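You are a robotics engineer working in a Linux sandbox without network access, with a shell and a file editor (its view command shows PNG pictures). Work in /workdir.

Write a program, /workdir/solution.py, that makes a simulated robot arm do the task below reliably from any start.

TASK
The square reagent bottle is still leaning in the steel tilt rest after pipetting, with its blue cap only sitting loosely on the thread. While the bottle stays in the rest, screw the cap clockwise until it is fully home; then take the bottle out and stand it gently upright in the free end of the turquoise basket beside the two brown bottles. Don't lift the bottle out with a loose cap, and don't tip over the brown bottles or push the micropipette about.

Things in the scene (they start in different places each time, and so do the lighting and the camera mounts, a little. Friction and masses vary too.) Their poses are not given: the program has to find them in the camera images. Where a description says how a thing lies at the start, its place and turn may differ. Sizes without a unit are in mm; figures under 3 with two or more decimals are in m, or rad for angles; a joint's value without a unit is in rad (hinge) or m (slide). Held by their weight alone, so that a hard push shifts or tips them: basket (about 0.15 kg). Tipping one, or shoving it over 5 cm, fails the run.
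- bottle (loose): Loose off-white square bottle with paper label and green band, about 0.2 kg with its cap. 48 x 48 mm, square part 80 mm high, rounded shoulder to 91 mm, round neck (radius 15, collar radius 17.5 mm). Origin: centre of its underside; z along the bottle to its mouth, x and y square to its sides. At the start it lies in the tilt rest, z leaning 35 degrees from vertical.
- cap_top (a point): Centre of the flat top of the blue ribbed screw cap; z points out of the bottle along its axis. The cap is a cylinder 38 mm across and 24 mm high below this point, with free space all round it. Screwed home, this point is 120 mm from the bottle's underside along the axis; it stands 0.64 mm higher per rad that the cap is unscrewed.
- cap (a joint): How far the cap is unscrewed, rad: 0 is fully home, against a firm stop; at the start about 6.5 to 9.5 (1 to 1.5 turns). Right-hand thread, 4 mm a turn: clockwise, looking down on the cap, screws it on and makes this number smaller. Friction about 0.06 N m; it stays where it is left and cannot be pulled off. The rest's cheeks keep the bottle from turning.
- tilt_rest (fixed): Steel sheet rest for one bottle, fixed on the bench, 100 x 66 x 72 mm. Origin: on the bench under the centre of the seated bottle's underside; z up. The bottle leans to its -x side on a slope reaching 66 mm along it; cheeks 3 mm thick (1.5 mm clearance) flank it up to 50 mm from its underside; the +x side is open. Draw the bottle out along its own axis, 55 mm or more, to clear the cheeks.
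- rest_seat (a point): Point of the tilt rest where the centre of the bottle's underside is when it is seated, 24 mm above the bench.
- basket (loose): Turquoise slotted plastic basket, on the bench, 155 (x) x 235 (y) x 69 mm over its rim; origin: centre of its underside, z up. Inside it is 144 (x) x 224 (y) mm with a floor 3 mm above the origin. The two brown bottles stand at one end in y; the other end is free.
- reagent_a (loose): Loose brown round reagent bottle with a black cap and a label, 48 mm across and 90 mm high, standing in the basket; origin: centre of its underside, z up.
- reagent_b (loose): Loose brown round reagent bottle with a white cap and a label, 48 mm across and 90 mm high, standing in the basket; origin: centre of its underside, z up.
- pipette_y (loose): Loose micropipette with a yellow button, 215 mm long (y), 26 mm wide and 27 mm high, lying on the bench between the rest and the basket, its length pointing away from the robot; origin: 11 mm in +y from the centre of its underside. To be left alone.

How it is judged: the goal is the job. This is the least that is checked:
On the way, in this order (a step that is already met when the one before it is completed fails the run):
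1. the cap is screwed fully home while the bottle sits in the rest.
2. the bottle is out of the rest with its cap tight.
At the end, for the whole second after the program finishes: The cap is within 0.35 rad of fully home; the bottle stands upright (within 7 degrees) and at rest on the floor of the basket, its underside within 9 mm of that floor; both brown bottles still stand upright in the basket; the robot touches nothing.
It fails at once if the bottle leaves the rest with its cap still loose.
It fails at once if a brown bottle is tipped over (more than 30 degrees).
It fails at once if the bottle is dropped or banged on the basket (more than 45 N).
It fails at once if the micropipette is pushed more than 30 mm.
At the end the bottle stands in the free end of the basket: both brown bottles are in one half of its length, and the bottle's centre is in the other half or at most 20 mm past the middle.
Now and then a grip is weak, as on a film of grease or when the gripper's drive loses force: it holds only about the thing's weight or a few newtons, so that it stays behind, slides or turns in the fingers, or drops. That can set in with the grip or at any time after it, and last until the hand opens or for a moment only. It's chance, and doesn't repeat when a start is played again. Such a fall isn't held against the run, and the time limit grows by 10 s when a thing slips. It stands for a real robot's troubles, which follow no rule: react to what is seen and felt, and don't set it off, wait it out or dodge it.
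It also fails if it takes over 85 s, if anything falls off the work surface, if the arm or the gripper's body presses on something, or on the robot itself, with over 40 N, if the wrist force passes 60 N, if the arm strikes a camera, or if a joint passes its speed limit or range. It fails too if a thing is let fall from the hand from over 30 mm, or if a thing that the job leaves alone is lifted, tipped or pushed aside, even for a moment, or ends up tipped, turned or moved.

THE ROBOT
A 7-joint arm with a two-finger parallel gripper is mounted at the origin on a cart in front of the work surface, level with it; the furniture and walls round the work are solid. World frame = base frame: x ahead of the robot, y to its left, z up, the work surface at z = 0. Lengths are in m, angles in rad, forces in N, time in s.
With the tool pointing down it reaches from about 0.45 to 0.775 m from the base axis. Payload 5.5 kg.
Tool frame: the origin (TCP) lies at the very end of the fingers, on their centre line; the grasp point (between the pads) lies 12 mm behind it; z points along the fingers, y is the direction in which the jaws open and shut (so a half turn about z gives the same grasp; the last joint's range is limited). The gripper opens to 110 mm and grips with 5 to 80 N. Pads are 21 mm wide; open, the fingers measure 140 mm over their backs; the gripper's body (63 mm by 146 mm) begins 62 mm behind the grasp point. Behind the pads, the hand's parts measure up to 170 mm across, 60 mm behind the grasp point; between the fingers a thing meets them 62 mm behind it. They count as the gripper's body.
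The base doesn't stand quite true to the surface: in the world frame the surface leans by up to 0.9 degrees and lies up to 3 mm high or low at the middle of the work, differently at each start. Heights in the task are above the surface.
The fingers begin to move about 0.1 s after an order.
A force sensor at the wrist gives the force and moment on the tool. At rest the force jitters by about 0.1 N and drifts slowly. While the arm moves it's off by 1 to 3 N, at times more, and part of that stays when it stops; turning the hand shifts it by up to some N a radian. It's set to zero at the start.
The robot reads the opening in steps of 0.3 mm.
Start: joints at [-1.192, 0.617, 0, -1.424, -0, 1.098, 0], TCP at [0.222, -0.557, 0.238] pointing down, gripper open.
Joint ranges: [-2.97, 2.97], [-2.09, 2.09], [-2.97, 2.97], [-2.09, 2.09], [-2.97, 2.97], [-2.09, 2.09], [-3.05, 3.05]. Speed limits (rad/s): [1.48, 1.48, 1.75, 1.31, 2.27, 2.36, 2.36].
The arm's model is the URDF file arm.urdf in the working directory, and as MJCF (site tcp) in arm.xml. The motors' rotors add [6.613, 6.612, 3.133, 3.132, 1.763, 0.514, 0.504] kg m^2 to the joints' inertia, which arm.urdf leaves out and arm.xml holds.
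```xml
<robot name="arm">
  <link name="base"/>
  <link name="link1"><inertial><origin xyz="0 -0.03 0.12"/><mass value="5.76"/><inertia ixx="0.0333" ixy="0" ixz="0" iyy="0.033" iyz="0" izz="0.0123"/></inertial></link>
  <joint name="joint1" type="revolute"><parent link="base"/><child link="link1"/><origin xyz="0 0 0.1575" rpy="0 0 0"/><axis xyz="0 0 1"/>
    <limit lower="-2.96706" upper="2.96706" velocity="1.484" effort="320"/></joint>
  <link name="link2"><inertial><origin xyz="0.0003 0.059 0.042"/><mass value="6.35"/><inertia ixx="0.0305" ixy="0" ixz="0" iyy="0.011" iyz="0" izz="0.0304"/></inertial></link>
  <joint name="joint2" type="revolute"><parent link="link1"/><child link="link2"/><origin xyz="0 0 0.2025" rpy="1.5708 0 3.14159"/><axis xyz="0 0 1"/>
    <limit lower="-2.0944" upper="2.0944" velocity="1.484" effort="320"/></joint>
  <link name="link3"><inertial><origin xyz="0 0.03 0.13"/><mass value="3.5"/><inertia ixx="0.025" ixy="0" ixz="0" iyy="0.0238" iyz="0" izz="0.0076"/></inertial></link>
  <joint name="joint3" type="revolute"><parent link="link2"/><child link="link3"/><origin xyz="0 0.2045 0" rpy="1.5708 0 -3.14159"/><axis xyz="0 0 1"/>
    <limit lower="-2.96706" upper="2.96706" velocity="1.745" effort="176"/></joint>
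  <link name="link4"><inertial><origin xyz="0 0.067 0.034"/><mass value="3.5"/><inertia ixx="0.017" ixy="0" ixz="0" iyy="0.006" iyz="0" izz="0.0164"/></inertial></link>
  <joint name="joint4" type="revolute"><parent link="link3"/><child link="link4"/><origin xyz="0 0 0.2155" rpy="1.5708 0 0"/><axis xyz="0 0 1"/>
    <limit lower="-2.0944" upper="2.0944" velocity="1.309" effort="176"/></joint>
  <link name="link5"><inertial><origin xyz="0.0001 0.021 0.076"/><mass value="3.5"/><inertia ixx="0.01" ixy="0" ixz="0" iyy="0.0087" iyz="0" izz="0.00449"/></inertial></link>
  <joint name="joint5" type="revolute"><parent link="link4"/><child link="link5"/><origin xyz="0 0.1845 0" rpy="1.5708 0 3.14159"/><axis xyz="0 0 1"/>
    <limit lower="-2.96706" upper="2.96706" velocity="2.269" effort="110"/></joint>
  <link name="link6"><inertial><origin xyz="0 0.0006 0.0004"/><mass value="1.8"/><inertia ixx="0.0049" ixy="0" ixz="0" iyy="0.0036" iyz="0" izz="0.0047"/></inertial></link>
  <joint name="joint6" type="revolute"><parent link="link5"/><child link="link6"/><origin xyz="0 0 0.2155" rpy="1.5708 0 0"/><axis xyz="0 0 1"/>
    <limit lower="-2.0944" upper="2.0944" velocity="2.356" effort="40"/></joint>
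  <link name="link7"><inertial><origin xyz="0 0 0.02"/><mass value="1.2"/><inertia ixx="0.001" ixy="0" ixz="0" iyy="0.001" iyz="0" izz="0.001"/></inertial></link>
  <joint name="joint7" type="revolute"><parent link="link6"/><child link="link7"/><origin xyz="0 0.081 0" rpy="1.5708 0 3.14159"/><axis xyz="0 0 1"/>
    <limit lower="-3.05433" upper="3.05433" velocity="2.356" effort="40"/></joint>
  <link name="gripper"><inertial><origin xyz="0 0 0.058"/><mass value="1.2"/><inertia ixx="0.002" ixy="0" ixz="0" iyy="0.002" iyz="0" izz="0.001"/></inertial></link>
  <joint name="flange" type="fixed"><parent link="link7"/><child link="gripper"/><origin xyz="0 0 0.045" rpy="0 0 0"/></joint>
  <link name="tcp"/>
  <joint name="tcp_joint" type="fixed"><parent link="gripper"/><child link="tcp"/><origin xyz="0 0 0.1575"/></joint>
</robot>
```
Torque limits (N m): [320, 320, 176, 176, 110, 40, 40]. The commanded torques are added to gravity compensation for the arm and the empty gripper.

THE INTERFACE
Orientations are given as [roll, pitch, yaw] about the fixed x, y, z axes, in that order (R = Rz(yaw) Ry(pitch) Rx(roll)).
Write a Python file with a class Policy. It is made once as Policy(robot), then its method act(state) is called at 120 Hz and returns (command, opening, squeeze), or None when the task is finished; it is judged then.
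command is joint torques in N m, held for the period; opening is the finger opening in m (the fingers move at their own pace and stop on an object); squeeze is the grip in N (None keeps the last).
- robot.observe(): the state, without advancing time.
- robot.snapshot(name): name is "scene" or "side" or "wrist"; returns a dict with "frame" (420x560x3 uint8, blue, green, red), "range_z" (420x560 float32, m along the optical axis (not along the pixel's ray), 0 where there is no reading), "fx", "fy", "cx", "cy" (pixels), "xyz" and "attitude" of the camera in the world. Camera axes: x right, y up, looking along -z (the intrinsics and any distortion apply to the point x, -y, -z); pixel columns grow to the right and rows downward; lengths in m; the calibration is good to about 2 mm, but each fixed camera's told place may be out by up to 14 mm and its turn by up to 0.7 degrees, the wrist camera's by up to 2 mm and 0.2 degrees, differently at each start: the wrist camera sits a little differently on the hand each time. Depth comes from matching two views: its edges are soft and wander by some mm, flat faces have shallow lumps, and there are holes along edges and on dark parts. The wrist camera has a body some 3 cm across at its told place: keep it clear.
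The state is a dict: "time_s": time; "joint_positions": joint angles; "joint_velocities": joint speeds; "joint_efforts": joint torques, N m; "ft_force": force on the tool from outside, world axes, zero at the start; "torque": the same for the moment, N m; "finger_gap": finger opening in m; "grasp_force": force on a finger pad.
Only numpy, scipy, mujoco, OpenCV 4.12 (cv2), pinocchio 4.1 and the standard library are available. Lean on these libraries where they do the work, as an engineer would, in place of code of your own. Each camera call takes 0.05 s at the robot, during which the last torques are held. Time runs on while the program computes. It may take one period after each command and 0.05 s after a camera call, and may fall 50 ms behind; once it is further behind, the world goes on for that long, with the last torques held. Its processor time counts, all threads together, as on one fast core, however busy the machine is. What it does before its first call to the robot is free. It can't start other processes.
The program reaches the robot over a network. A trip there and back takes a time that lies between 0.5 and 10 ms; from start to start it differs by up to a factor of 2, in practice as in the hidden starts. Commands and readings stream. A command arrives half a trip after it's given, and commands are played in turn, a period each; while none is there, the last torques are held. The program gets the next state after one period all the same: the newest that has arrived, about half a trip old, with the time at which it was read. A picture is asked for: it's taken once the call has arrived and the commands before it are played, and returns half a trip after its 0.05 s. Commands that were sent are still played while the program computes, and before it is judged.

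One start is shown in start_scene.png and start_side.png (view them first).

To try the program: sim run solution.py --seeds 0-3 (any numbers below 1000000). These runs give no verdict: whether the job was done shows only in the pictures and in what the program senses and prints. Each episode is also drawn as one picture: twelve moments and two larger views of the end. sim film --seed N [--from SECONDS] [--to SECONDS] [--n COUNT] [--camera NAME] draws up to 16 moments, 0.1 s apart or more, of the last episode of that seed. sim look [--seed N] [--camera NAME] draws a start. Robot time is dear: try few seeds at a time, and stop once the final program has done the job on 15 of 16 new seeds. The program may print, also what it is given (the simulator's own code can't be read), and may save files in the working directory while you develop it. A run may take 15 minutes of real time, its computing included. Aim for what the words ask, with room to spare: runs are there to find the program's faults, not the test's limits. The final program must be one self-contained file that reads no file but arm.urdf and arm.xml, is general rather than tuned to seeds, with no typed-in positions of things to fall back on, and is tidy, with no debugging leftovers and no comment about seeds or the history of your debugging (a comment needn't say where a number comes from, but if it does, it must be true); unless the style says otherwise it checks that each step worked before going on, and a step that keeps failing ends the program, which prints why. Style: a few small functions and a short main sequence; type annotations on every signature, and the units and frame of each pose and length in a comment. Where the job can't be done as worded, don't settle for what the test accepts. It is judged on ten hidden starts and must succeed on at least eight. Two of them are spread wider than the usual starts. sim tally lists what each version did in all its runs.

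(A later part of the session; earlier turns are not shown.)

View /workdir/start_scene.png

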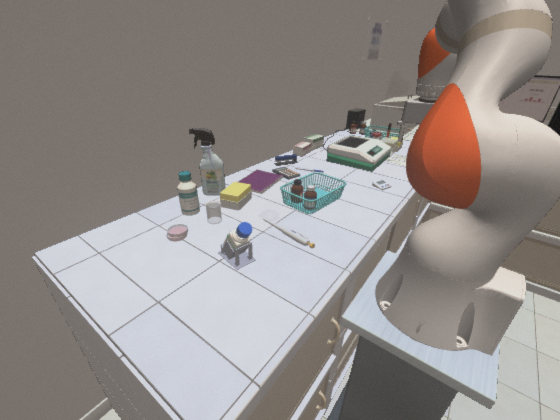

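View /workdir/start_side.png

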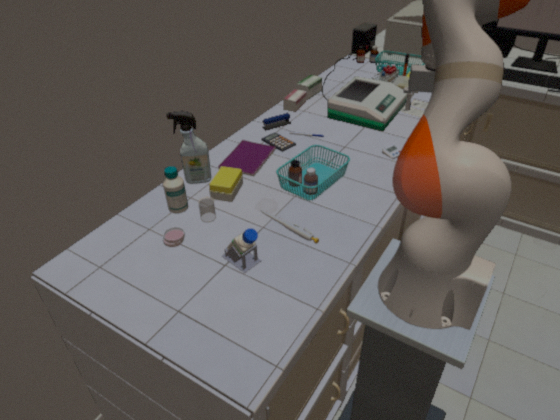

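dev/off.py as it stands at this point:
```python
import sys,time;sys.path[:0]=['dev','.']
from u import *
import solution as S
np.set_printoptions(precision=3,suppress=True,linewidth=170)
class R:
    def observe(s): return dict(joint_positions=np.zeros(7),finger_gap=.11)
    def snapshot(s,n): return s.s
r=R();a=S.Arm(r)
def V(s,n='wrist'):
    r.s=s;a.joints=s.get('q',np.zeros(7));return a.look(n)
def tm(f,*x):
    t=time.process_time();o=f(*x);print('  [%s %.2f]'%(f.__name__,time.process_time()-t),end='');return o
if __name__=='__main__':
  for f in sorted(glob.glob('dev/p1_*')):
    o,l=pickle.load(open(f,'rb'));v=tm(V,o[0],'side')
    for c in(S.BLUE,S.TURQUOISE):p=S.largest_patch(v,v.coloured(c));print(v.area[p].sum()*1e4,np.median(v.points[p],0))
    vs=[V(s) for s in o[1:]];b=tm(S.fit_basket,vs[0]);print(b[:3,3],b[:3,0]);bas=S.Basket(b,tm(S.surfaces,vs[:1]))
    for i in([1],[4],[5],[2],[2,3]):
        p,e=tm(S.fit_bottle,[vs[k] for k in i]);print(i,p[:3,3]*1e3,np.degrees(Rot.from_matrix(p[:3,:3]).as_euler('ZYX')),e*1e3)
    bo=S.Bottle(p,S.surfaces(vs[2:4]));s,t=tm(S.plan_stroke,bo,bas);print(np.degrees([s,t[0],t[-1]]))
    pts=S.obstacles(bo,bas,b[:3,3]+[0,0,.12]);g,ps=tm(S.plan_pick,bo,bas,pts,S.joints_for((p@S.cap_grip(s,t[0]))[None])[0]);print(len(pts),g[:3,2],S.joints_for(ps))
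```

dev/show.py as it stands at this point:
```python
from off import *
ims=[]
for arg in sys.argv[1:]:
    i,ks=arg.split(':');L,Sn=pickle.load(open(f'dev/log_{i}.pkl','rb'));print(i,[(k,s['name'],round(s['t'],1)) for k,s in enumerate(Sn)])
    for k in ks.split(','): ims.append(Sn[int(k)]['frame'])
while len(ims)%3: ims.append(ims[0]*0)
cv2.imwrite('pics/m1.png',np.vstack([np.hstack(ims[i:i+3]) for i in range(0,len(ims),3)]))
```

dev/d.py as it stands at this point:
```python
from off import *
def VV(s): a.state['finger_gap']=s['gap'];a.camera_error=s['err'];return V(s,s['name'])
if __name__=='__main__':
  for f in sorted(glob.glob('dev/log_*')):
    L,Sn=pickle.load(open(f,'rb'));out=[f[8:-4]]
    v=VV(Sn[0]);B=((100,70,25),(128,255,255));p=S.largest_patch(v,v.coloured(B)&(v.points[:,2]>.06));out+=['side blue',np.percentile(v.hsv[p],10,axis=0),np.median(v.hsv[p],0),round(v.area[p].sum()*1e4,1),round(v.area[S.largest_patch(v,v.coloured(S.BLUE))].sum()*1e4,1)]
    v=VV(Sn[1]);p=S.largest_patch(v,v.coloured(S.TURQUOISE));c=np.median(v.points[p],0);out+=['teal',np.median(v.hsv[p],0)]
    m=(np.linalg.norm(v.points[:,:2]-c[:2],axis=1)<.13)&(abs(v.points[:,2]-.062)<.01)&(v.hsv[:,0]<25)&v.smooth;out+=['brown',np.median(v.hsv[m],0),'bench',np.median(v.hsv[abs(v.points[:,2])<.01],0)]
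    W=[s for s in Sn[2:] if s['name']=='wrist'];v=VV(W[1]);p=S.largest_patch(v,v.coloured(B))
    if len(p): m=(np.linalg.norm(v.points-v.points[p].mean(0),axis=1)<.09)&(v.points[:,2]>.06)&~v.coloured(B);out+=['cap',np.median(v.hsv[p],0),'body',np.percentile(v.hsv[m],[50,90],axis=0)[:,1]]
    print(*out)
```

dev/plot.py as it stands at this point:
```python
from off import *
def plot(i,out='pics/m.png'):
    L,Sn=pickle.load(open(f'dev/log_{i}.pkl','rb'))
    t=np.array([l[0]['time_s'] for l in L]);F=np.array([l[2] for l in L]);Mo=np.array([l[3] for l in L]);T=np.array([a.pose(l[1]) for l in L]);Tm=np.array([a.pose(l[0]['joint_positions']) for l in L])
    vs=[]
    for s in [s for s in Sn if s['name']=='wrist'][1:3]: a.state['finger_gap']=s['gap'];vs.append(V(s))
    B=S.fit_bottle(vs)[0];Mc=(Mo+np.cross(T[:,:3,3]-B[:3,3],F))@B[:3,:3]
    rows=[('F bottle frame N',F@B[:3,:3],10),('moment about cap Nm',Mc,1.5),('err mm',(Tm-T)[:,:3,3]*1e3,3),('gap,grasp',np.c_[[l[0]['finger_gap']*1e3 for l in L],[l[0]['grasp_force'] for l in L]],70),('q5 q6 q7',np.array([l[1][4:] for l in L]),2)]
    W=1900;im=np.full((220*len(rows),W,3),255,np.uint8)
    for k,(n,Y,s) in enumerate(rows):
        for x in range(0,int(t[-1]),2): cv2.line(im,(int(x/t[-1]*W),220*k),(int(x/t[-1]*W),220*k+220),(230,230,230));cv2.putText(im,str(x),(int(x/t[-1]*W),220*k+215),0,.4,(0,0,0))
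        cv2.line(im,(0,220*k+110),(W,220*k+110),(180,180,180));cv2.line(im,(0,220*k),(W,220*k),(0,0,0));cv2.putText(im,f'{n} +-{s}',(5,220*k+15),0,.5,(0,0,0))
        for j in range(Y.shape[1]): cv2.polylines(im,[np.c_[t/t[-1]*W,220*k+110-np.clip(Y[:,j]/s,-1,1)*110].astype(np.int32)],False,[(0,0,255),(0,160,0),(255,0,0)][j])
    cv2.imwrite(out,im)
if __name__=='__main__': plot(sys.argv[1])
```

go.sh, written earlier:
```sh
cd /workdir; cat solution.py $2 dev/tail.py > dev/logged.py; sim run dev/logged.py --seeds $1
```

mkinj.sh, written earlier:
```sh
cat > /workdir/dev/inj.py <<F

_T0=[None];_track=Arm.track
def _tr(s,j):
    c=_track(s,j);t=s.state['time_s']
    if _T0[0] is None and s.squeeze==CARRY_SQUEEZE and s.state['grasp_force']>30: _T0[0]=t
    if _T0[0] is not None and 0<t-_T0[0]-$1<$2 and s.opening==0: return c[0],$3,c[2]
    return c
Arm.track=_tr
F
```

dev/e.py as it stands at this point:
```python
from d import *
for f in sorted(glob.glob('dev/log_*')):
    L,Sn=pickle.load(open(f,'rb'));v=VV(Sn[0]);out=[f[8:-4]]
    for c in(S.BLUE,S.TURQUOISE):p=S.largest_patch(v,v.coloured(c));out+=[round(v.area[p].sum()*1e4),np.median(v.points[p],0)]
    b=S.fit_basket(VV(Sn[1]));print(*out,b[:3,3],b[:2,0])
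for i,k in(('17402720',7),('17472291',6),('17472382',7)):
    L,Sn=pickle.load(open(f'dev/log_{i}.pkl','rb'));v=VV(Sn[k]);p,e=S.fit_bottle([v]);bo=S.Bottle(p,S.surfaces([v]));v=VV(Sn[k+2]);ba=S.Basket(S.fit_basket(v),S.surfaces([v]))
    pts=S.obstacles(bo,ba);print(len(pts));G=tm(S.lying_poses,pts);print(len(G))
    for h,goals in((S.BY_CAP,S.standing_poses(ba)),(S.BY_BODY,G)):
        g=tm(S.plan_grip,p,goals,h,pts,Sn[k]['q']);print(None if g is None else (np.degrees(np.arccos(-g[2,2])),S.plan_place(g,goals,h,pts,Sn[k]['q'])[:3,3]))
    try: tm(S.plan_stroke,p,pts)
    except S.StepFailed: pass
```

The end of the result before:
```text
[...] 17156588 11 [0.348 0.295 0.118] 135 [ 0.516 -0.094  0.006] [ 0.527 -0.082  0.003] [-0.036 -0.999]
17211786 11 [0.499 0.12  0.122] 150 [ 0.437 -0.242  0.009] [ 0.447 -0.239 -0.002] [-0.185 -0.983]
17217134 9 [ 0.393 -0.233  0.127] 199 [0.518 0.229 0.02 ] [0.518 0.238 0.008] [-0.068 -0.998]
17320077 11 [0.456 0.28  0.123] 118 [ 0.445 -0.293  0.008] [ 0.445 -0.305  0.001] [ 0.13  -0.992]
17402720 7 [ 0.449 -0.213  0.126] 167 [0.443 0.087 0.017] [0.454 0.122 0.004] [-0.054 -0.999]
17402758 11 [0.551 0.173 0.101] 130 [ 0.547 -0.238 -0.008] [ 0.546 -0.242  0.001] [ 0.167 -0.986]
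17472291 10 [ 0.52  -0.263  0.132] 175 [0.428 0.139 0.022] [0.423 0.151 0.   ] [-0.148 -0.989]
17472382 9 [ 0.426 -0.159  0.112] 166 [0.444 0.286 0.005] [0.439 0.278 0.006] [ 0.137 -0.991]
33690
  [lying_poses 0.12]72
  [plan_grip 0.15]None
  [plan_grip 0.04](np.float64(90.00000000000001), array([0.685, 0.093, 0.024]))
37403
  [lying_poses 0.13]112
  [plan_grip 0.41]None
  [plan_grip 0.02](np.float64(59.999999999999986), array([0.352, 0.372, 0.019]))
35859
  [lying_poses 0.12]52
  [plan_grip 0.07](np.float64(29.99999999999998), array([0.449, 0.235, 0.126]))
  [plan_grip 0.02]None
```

```bash
cd /workdir; cat > dev/f.py <<'E'
from off import *
rng=np.random.default_rng(0)
gx,gy=np.meshgrid(np.arange(.25,.95,.012),np.arange(-.7,.7,.012));bench=np.c_[gx.ravel(),gy.ravel(),0*gx.ravel()]
class FA:
    def travel(s,p): s.p=p;return True;yield
    def coast(s): return;yield
    def look(s): return s.p
def run(g):
    try: next(g)
    except StopIteration as e: return e.value
    except S.StepFailed: return None
bad=0;arcs=[]
for n in range(250):
    side=rng.choice([-1,1]);c=np.array([rng.uniform(.29,.66),side*rng.uniform(.05,.45),.125]);az=np.arctan2(c[1],c[0]);yaw=az+rng.uniform(-1,1)
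    if not .37<np.hypot(*c[:2])<.75: continue
    top=S.pose_of(c,(yaw,-.611,0));b=np.array([rng.uniform(.36,.66),-side*rng.uniform(.05,.42),.003]);B=S.pose_of(b,(-1.57+rng.uniform(-.6,.6),0,0))
    u=np.linspace(-1,1,40);rim=np.vstack([np.c_[u*.12,0*u+k*.08,0*u+.069] for k in(-1,1)]+[np.c_[0*u+k*.12,u*.08,0*u+.069] for k in(-1,1)]+[[[-.075+dx,k*.035+dy,.09] for k in(-1,1) for dx in(-.015,0,.015) for dy in (-.015,0,.015)]])@B[:3,:3].T+b
    if np.linalg.norm(rim[:,:2]-c[:2],axis=1).min()<.1: continue
    pts=np.vstack([bench,rim]);why=[]
    for t,d,tu in((b,.44,0),(c-[0,0,.02],.27,-.9),(c-[0,0,.02],.27,.9),(b+[0,-.045,.08],.27,0)):
        if run(S.look_at(FA(),t,d,tu)) is None: why.append(('view',d,tu))
    try: s,t=S.plan_stroke(top,pts);arcs.append(np.ptp(t));q=S.joints_for((top@S.grip_pose(S.BY_CAP,s,t[0]))[None])[0]
    except S.StepFailed: why.append('stroke');q=np.zeros(7)
    if S.plan_grip(top,S.standing_poses(S.Basket(B,0)),S.BY_CAP,pts,q) is None: why.append('grip')
    if why: bad+=1;print(c,round(np.hypot(*c[:2]),3),round(np.degrees(yaw-az)),b,why)
print(bad,len(arcs),np.degrees(np.percentile(arcs,[0,5,25,50])))
E
OMP_NUM_THREADS=1 python dev/f.py
```

```bash
cd /workdir; sh dev/mkinj.sh 3.2 0.3 0.044; sh dev/go.sh 8-10 dev/inj.py | grep -v share.1 | cut -c1-140
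```

```text
0 222 [ 70.   100.25 125.   145.  ]
```

```text
seed 8: ran (35.86 s, 0.5 s of it while the program computed)
  peaks (forces smoothed over 0.04 s; joint_speed as a share of its limit): {'wrist_N': 7.35, 'joint_speed': 0.75}
  printed:
    2.3 survey_basket -> [454.4 122.4   3.5] tilt 0.0 yaw -93.1 | F [ 1.4  0.2 -0.3] gap 51.9
    5.2 fit_bottle -> [ 449.1 -206.9  127. ] tilt 34.4 yaw 10.2 err [-0.6  1.9  0.8] | F [ 1.5  0.4 -0.1] gap 51.9
    5.2 plan_stroke -> [ 40.  40. -80.] | F [ 1.5  0.4 -0.1] gap 51.9
       21.0 share 0.333 F [ 1.  -0.3  4.2] gap 37.4 grip 45
       23.1 share 0.095 F [ 1.7 -0.5  2.5] gap 37.4 grip 45
    24.7 screw_home -> [ 451.6 -206.4  123.3] tilt 34.4 yaw 10.2 | F [1.6 0.6 0.1] gap 51.9
    24.7 plan_grip -> [ -5.9  -1.  -21.4] tilt 150.0 yaw -170.0 | F [1.6 0.6 0.1] gap 51.9
    27.1 cap_in_hand -> [-0.009 -0.001 -0.022] | F [1.1 0.4 0.7] gap 37.1
    28.0 cap_in_hand -> [-0.009 -0.001 -0.022] | F [ 1.5  0.4 -1.1] gap 37.1
    29.5 lift -> True | F [ 1.1  0.2 -1.7] gap 37.1
    31.0 carry -> None | F [ 1.5  1.2 -0.4] gap 0.5
    33.1 fit_bottle -> [460.2 228.5  26.3] tilt 90.3 yaw 85.6 err [ 0.  0. -0.] | F [ 1.2  0.1 -0.2] gap 51.9
    33.1 stands_in_free_end -> False | F [ 1.2  0.1 -0.2] gap 51.9
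    The bottle is not standing in the basket; fetching it again.
    34.2 survey_basket -> [454.6 128.4   3.2] tilt 0.0 yaw -94.3 | F [ 1.3  0.  -0.2] gap 51.9
    34.2 plan_grip -> None | F [ 1.3  0.  -0.2] gap 51.9
    34.2 plan_grip -> None | F [ 1.3  0.  -0.2] gap 51.9
    Giving up: there is no clear grip on the bottle where it lies.
    log 17874718
seed 9: ran (52.6 s, 0.45 s of it while the program computed)
  peaks (forces smoothed over 0.04 s; joint_speed as a share of its limit): {'wrist_N': 7.06, 'joint_speed': 0.75}
  printed:
    1.6 survey_basket -> [ 546.2 -242.2    1.4] tilt 0.0 yaw -80.5 | F [-0.1  0.1 -0.3] gap 51.9
    4.5 fit_bottle -> [544.3 153.4 124.7] tilt 34.3 yaw -3.7 err [-1.4  1.8  0.8] | F [-0.7  0.6 -0.1] gap 51.9
    4.5 plan_stroke -> [ 40.  80. -80.] | F [-0.7  0.6 -0.1] gap 51.9
       25.9 share 0.419 F [ 0.2 -1.4  1.4] gap 37.4 grip 45
       28.1 share 0.065 F [ 1.2 -1.4  0.4] gap 37.4 grip 45
    29.8 screw_home -> [547.7 153.1 119.7] tilt 34.3 yaw -3.7 | F [-0.8  0.1 -0.4] gap 51.9
    29.8 plan_grip -> [ -3.   -5.2 -21.4] tilt 150.0 yaw -120.0 | F [-0.8  0.1 -0.4] gap 51.9
    32.3 cap_in_hand -> [-0.009 -0.001 -0.023] | F [-0.7  0.5 -0.5] gap 37.1
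    33.2 cap_in_hand -> [-0.009 -0.001 -0.022] | F [ 0.2  0.2 -1.9] gap 37.1
    34.7 lift -> True | F [-0.7  0.6 -2.7] gap 37.1
    36.1 carry -> None | F [-0.7  0.6 -0.4] gap 0.5
    38.4 fit_bottle -> [ 580.1 -235.3  121.8] tilt 0.5 yaw -135.9 err [-0.  0.  0.] | F [-0.2  0.2 -0.3] gap 51.9
    38.4 stands_in_free_end -> False | F [-0.2  0.2 -0.3] gap 51.9
    The bottle is not standing in the basket; fetching it again.
    39.5 survey_basket -> [ 549.8 -242.5    1.2] tilt 0.0 yaw -80.3 | F [-0.2  0.2 -0.3] gap 51.9
    39.5 plan_grip -> [  3.   -5.2 -21.4] tilt 150.0 yaw -60.0 | F [-0.2  0.2 -0.3] gap 51.9
    42.1 cap_in_hand -> [-0.008 -0.001 -0.023] | F [-0.2  0.2 -0.1] gap 37.1
    43.0 cap_in_hand -> [-0.009 -0.001 -0.022] | F [-0.1  0.2 -2.8] gap 37.1
    44.4 lift -> True | F [-0.1  0.2 -2.9] gap 37.1
    45.9 fit_bottle -> [ 557.7 -287.   239.8] tilt 0.4 yaw 16.7 err [-0. -0. -0.] | F [-0.2 -0.1 -2.8] gap 37.1
    45.9 carry -> [ 553.6 -282.3  100. ] tilt 150.0 yaw 129.7 | F [-0.2 -0.1 -2.8] gap 37.1
       48.4 share 0.914 F [ 0.6 -0.3  2.4] gap 37.1 grip 60
    48.4 set_down -> None | F [ 0.6 -0.3  2.4] gap 37.1
    51.0 fit_bottle -> [ 558.4 -286.2  122.4] tilt 1.6 yaw -108.9 err [0. 0. 0.] | F [-0.3  0.1 -0.5] gap 51.9
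    51.0 stands_in_free_end -> True | F [-0.3  0.1 -0.5] gap 51.9
    log 17874704
seed 10: ran (37.62 s, 0.47 s of it while the program computed)
  peaks (forces smoothed over 0.04 s; joint_speed as a share of its limit): {'wrist_N': 7.99, 'joint_speed': 0.75}
  printed:
    2.8 survey_basket -> [438.9 278.    6.5] tilt 0.0 yaw -82.0 | F [ 0.3 -0.5 -0.1] gap 51.9
    6.0 fit_bottle -> [ 420.5 -181.2  127.1] tilt 34.2 yaw -17.3 err [1.  3.  0.9] | F [ 0.2 -0.5 -0.1] gap 51.9
    6.0 plan_stroke -> [ 50.  80. -80.] | F [ 0.2 -0.5 -0.1] gap 51.9
       21.0 share 0.968 F [ 1.5 -3.2  6.6] gap 37.4 grip 45
       24.4 share 0.071 F [ 2.6 -2.9  1.2] gap 37.4 grip 45
    26.1 screw_home -> [ 423.3 -182.1  122.7] tilt 34.2 yaw -17.3 | F [ 0.3 -0.5  0.3] gap 51.9
    26.1 plan_grip -> [ -5.5  -6.5 -19.5] tilt 135.0 yaw -130.0 | F [ 0.3 -0.5  0.3] gap 51.9
    28.5 cap_in_hand -> [-0.012 -0.001 -0.024] | F [ 0.5 -0.5  0.6] gap 37.1
    29.5 cap_in_hand -> [-0.012 -0.001 -0.024] | F [ 0.8 -0.7 -1.1] gap 37.1
    31.0 lift -> True | F [ 0.2 -0.6 -1.5] gap 37.1
    32.5 carry -> None | F [ 0.6 -0.4  0.2] gap 0.5
    34.7 fit_bottle -> [443.4 348.2  30. ] tilt 89.6 yaw -97.3 err [-0. -0. -0.] | F [ 0.2 -0.8 -0.1] gap 51.9
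    34.7 stands_in_free_end -> False | F [ 0.2 -0.8 -0.1] gap 51.9
    The bottle is not standing in the basket; fetching it again.
    36.0 survey_basket -> [446.7 280.9   5.5] tilt 0.0 yaw -80.1 | F [ 0.2 -0.7  0.1] gap 51.9
    36.0 plan_grip -> None | F [ 0.2 -0.7  0.1] gap 51.9
    36.0 plan_grip -> None | F [ 0.2 -0.7  0.1] gap 51.9
    Giving up: there is no clear grip on the bottle where it lies.
    log 17874705
seed 8 drawn, picture: /workdir/pics/film_21_8.png
seed 9 drawn, picture: /workdir/pics/film_21_9.png
seed 10 drawn, picture: /workdir/pics/film_21_10.png
3 run
```

```bash
cd /workdir; python dev/show.py 17874718:-3,-1 17874705:-3,-1 17874704:-1 >/dev/null
```

View /workdir/pics/m1.png

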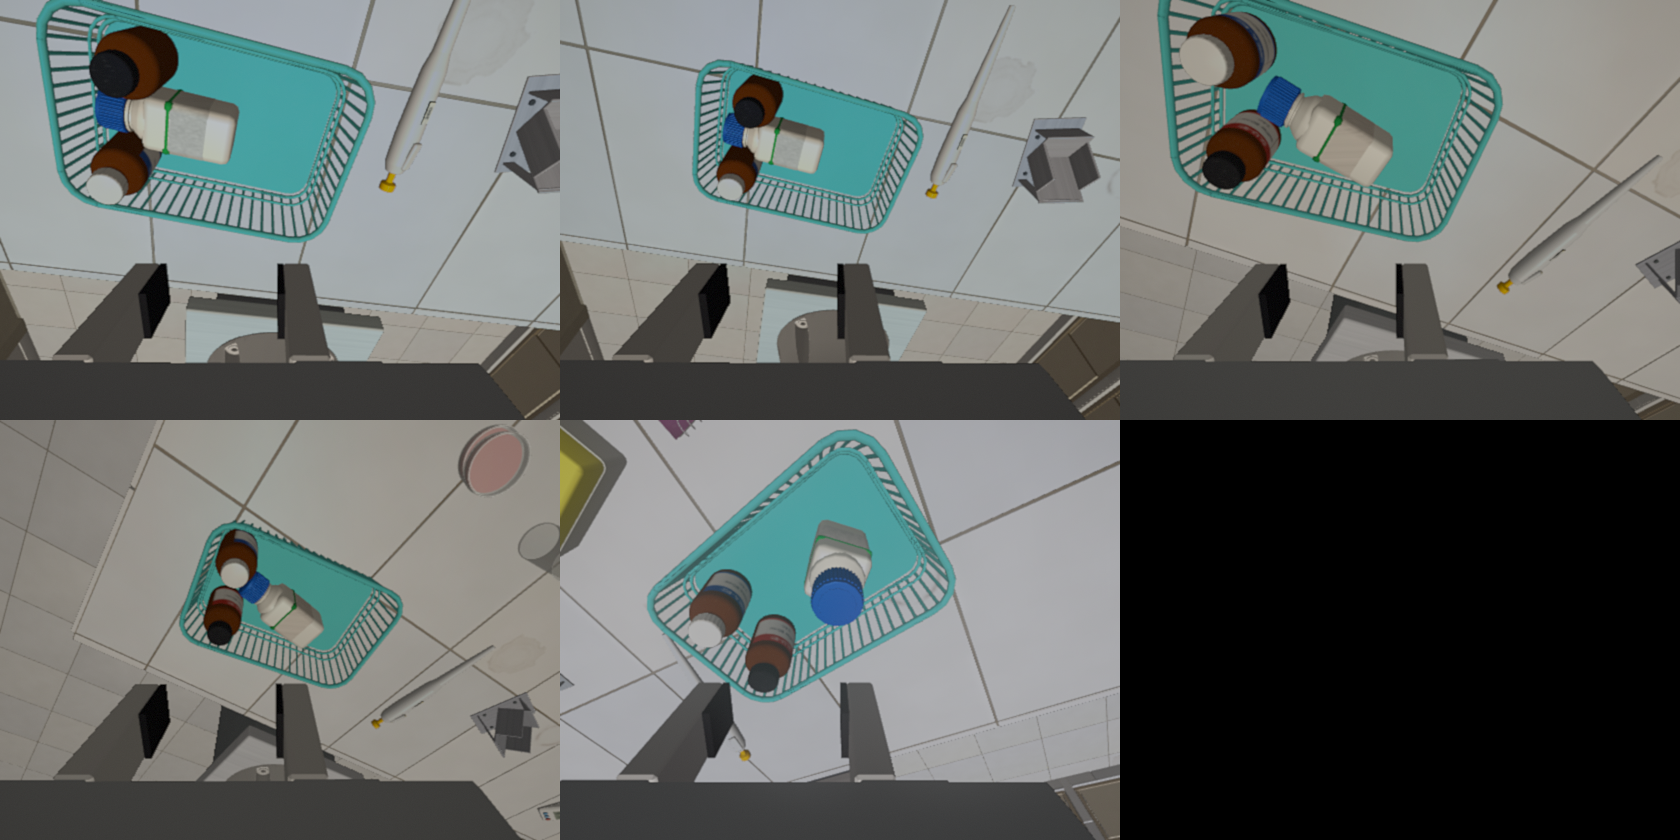

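```bash
cd /workdir; cat > dev/e.py <<'E'
from d import *
from itertools import product
import dataclasses
for i,k in(('17874718',-3),('17874705',-3),('17402720',7),('17472291',6)):
    L,Sn=pickle.load(open(f'dev/log_{i}.pkl','rb'));v=VV(Sn[k]);p,e=S.fit_bottle([v]);bo=S.Bottle(p,S.surfaces([v]));v=VV(Sn[k+2]);ba=S.Basket(S.fit_basket(v),S.surfaces([v]))
    pts=S.obstacles(bo,ba);G=S.lying_poses(pts);print(i,len(G))
    for dep in(.065,.08,.095):
      h=dataclasses.replace(S.BY_BODY,depth=dep);res=[]
      for sl,tu in product(h.slants,h.turns):
        on=p@S.grip_pose(h,np.radians(sl),np.radians(tu))
        if on[2,2]>-.5: continue
        n=S.local(on,pts);HB=np.vstack([[[(0,s*(h.opening/2+.008),-.037),S.FINGER] for s in(1,-1)],S.HAND_BOXES])
        cl=[S.box_distance((abs(n-c)-hh).T).min()*1e3 for c,hh in HB];res.append((round(min(cl),1),sl,tu,np.round(cl),S.reachable(on[None])))
      for x in sorted(res,key=lambda x:-x[0])[:3]: print('  ',dep,*x)
      g=S.plan_grip(p,G,h,pts,Sn[k]['q']);print('   ->',None if g is None else np.degrees(np.arccos(-g[2,2])))
E
python dev/e.py; python dev/plot.py 17874704
```

View /workdir/pics/m.png

```text
17874718 68
   0.065 -4.9 105 0 [-5. -5.  0. 82. 36.] True
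   0.065 -4.9 -105 180 [-5. -5.  0. 82. 44.] True
   0.065 -7.4 120 0 [-6. -5. -7. 51. 11.] True
   -> None
   0.08 -4.7 90 0 [ 9. -5. -3. 81. 61.] True
   0.08 -4.7 105 0 [ 8. -5.  6. 82. 31.] True
   0.08 -4.7 -90 180 [-5.  9. -3. 81. 34.] True
   -> None
   0.095 -0.7 90 0 [10. -1. 12. 81. 61.] True
   0.095 -0.7 -90 180 [-1. 10. 12. 81. 33.] True
   0.095 -1.1 105 0 [ 7. -1.  4. 82. 27.] True
   -> None
17874705 52
   0.065 -6.4 90 0 [10. -6.  8. 81. 57.] True
   0.065 -6.4 105 0 [ 8. -6.  5. 82. 27.] True
   0.065 -6.4 120 0 [ 7. -6. -6. 50. -3.] True
   -> None
   0.08 -5.3 105 0 [ 9. -5.  5. 82. 28.] True
   0.08 -5.3 -105 180 [-5.  9.  5. 82. 61.] True
   0.08 -5.4 75 0 [ 8. -5.  6. 57. 67.] True
   -> None
   0.095 -3.5 90 0 [11. -4. 15. 82. 56.] True
   0.095 -3.5 -90 180 [-4. 11. 15. 82. 35.] True
   0.095 -3.7 105 0 [ 9. -4.  6. 81. 32.] True
   -> None
17402720 72
   0.065 11.4 120 0 [11. 20. 52. 97. 44.] True
   0.065 11.4 -120 180 [20. 11. 52. 97. 82.] True
   0.065 8.7 105 0 [  9.  22.  37. 111.  73.] True
   -> 90.00000000000001
   0.08 5.6 90 0 [  6.  19.  35.  96. 102.] True
   0.08 5.6 -90 180 [19.  6. 35. 96. 45.] True
   0.08 5.2 75 0 [  5.  21.  18.  63. 109.] True
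   -> 75.0
   0.095 7.6 105 0 [  8.  14.  51. 121.  81.] True
   0.095 7.6 -105 180 [ 14.   8.  51. 121.  71.] True
   0.095 6.3 90 0 [  6.  17.  49.  96. 102.] True
   -> 90.00000000000001
17472291 112
   0.065 4.1 90 0 [ 5.  4. 18. 74. 18.] False
   0.065 4.1 -90 180 [ 4.  5. 18. 74. 90.] False
   0.065 3.8 75 0 [  4.   4.  22. 106.  53.] False
   -> 59.999999999999986
   0.08 -3.0 60 0 [10. -3.  9. 97. 76.] True
   0.08 -3.0 75 0 [ 9. -3. 19. 98. 45.] False
   0.08 -3.0 90 0 [ 7. -3.  9. 68. 12.] False
   -> None
   0.095 -4.0 60 0 [13. -4.  6. 90. 67.] True
   0.095 -4.0 75 0 [13. -4. 15. 91. 38.] False
   0.095 -4.0 90 0 [13. -4.  0. 62. 12.] False
   -> None
```

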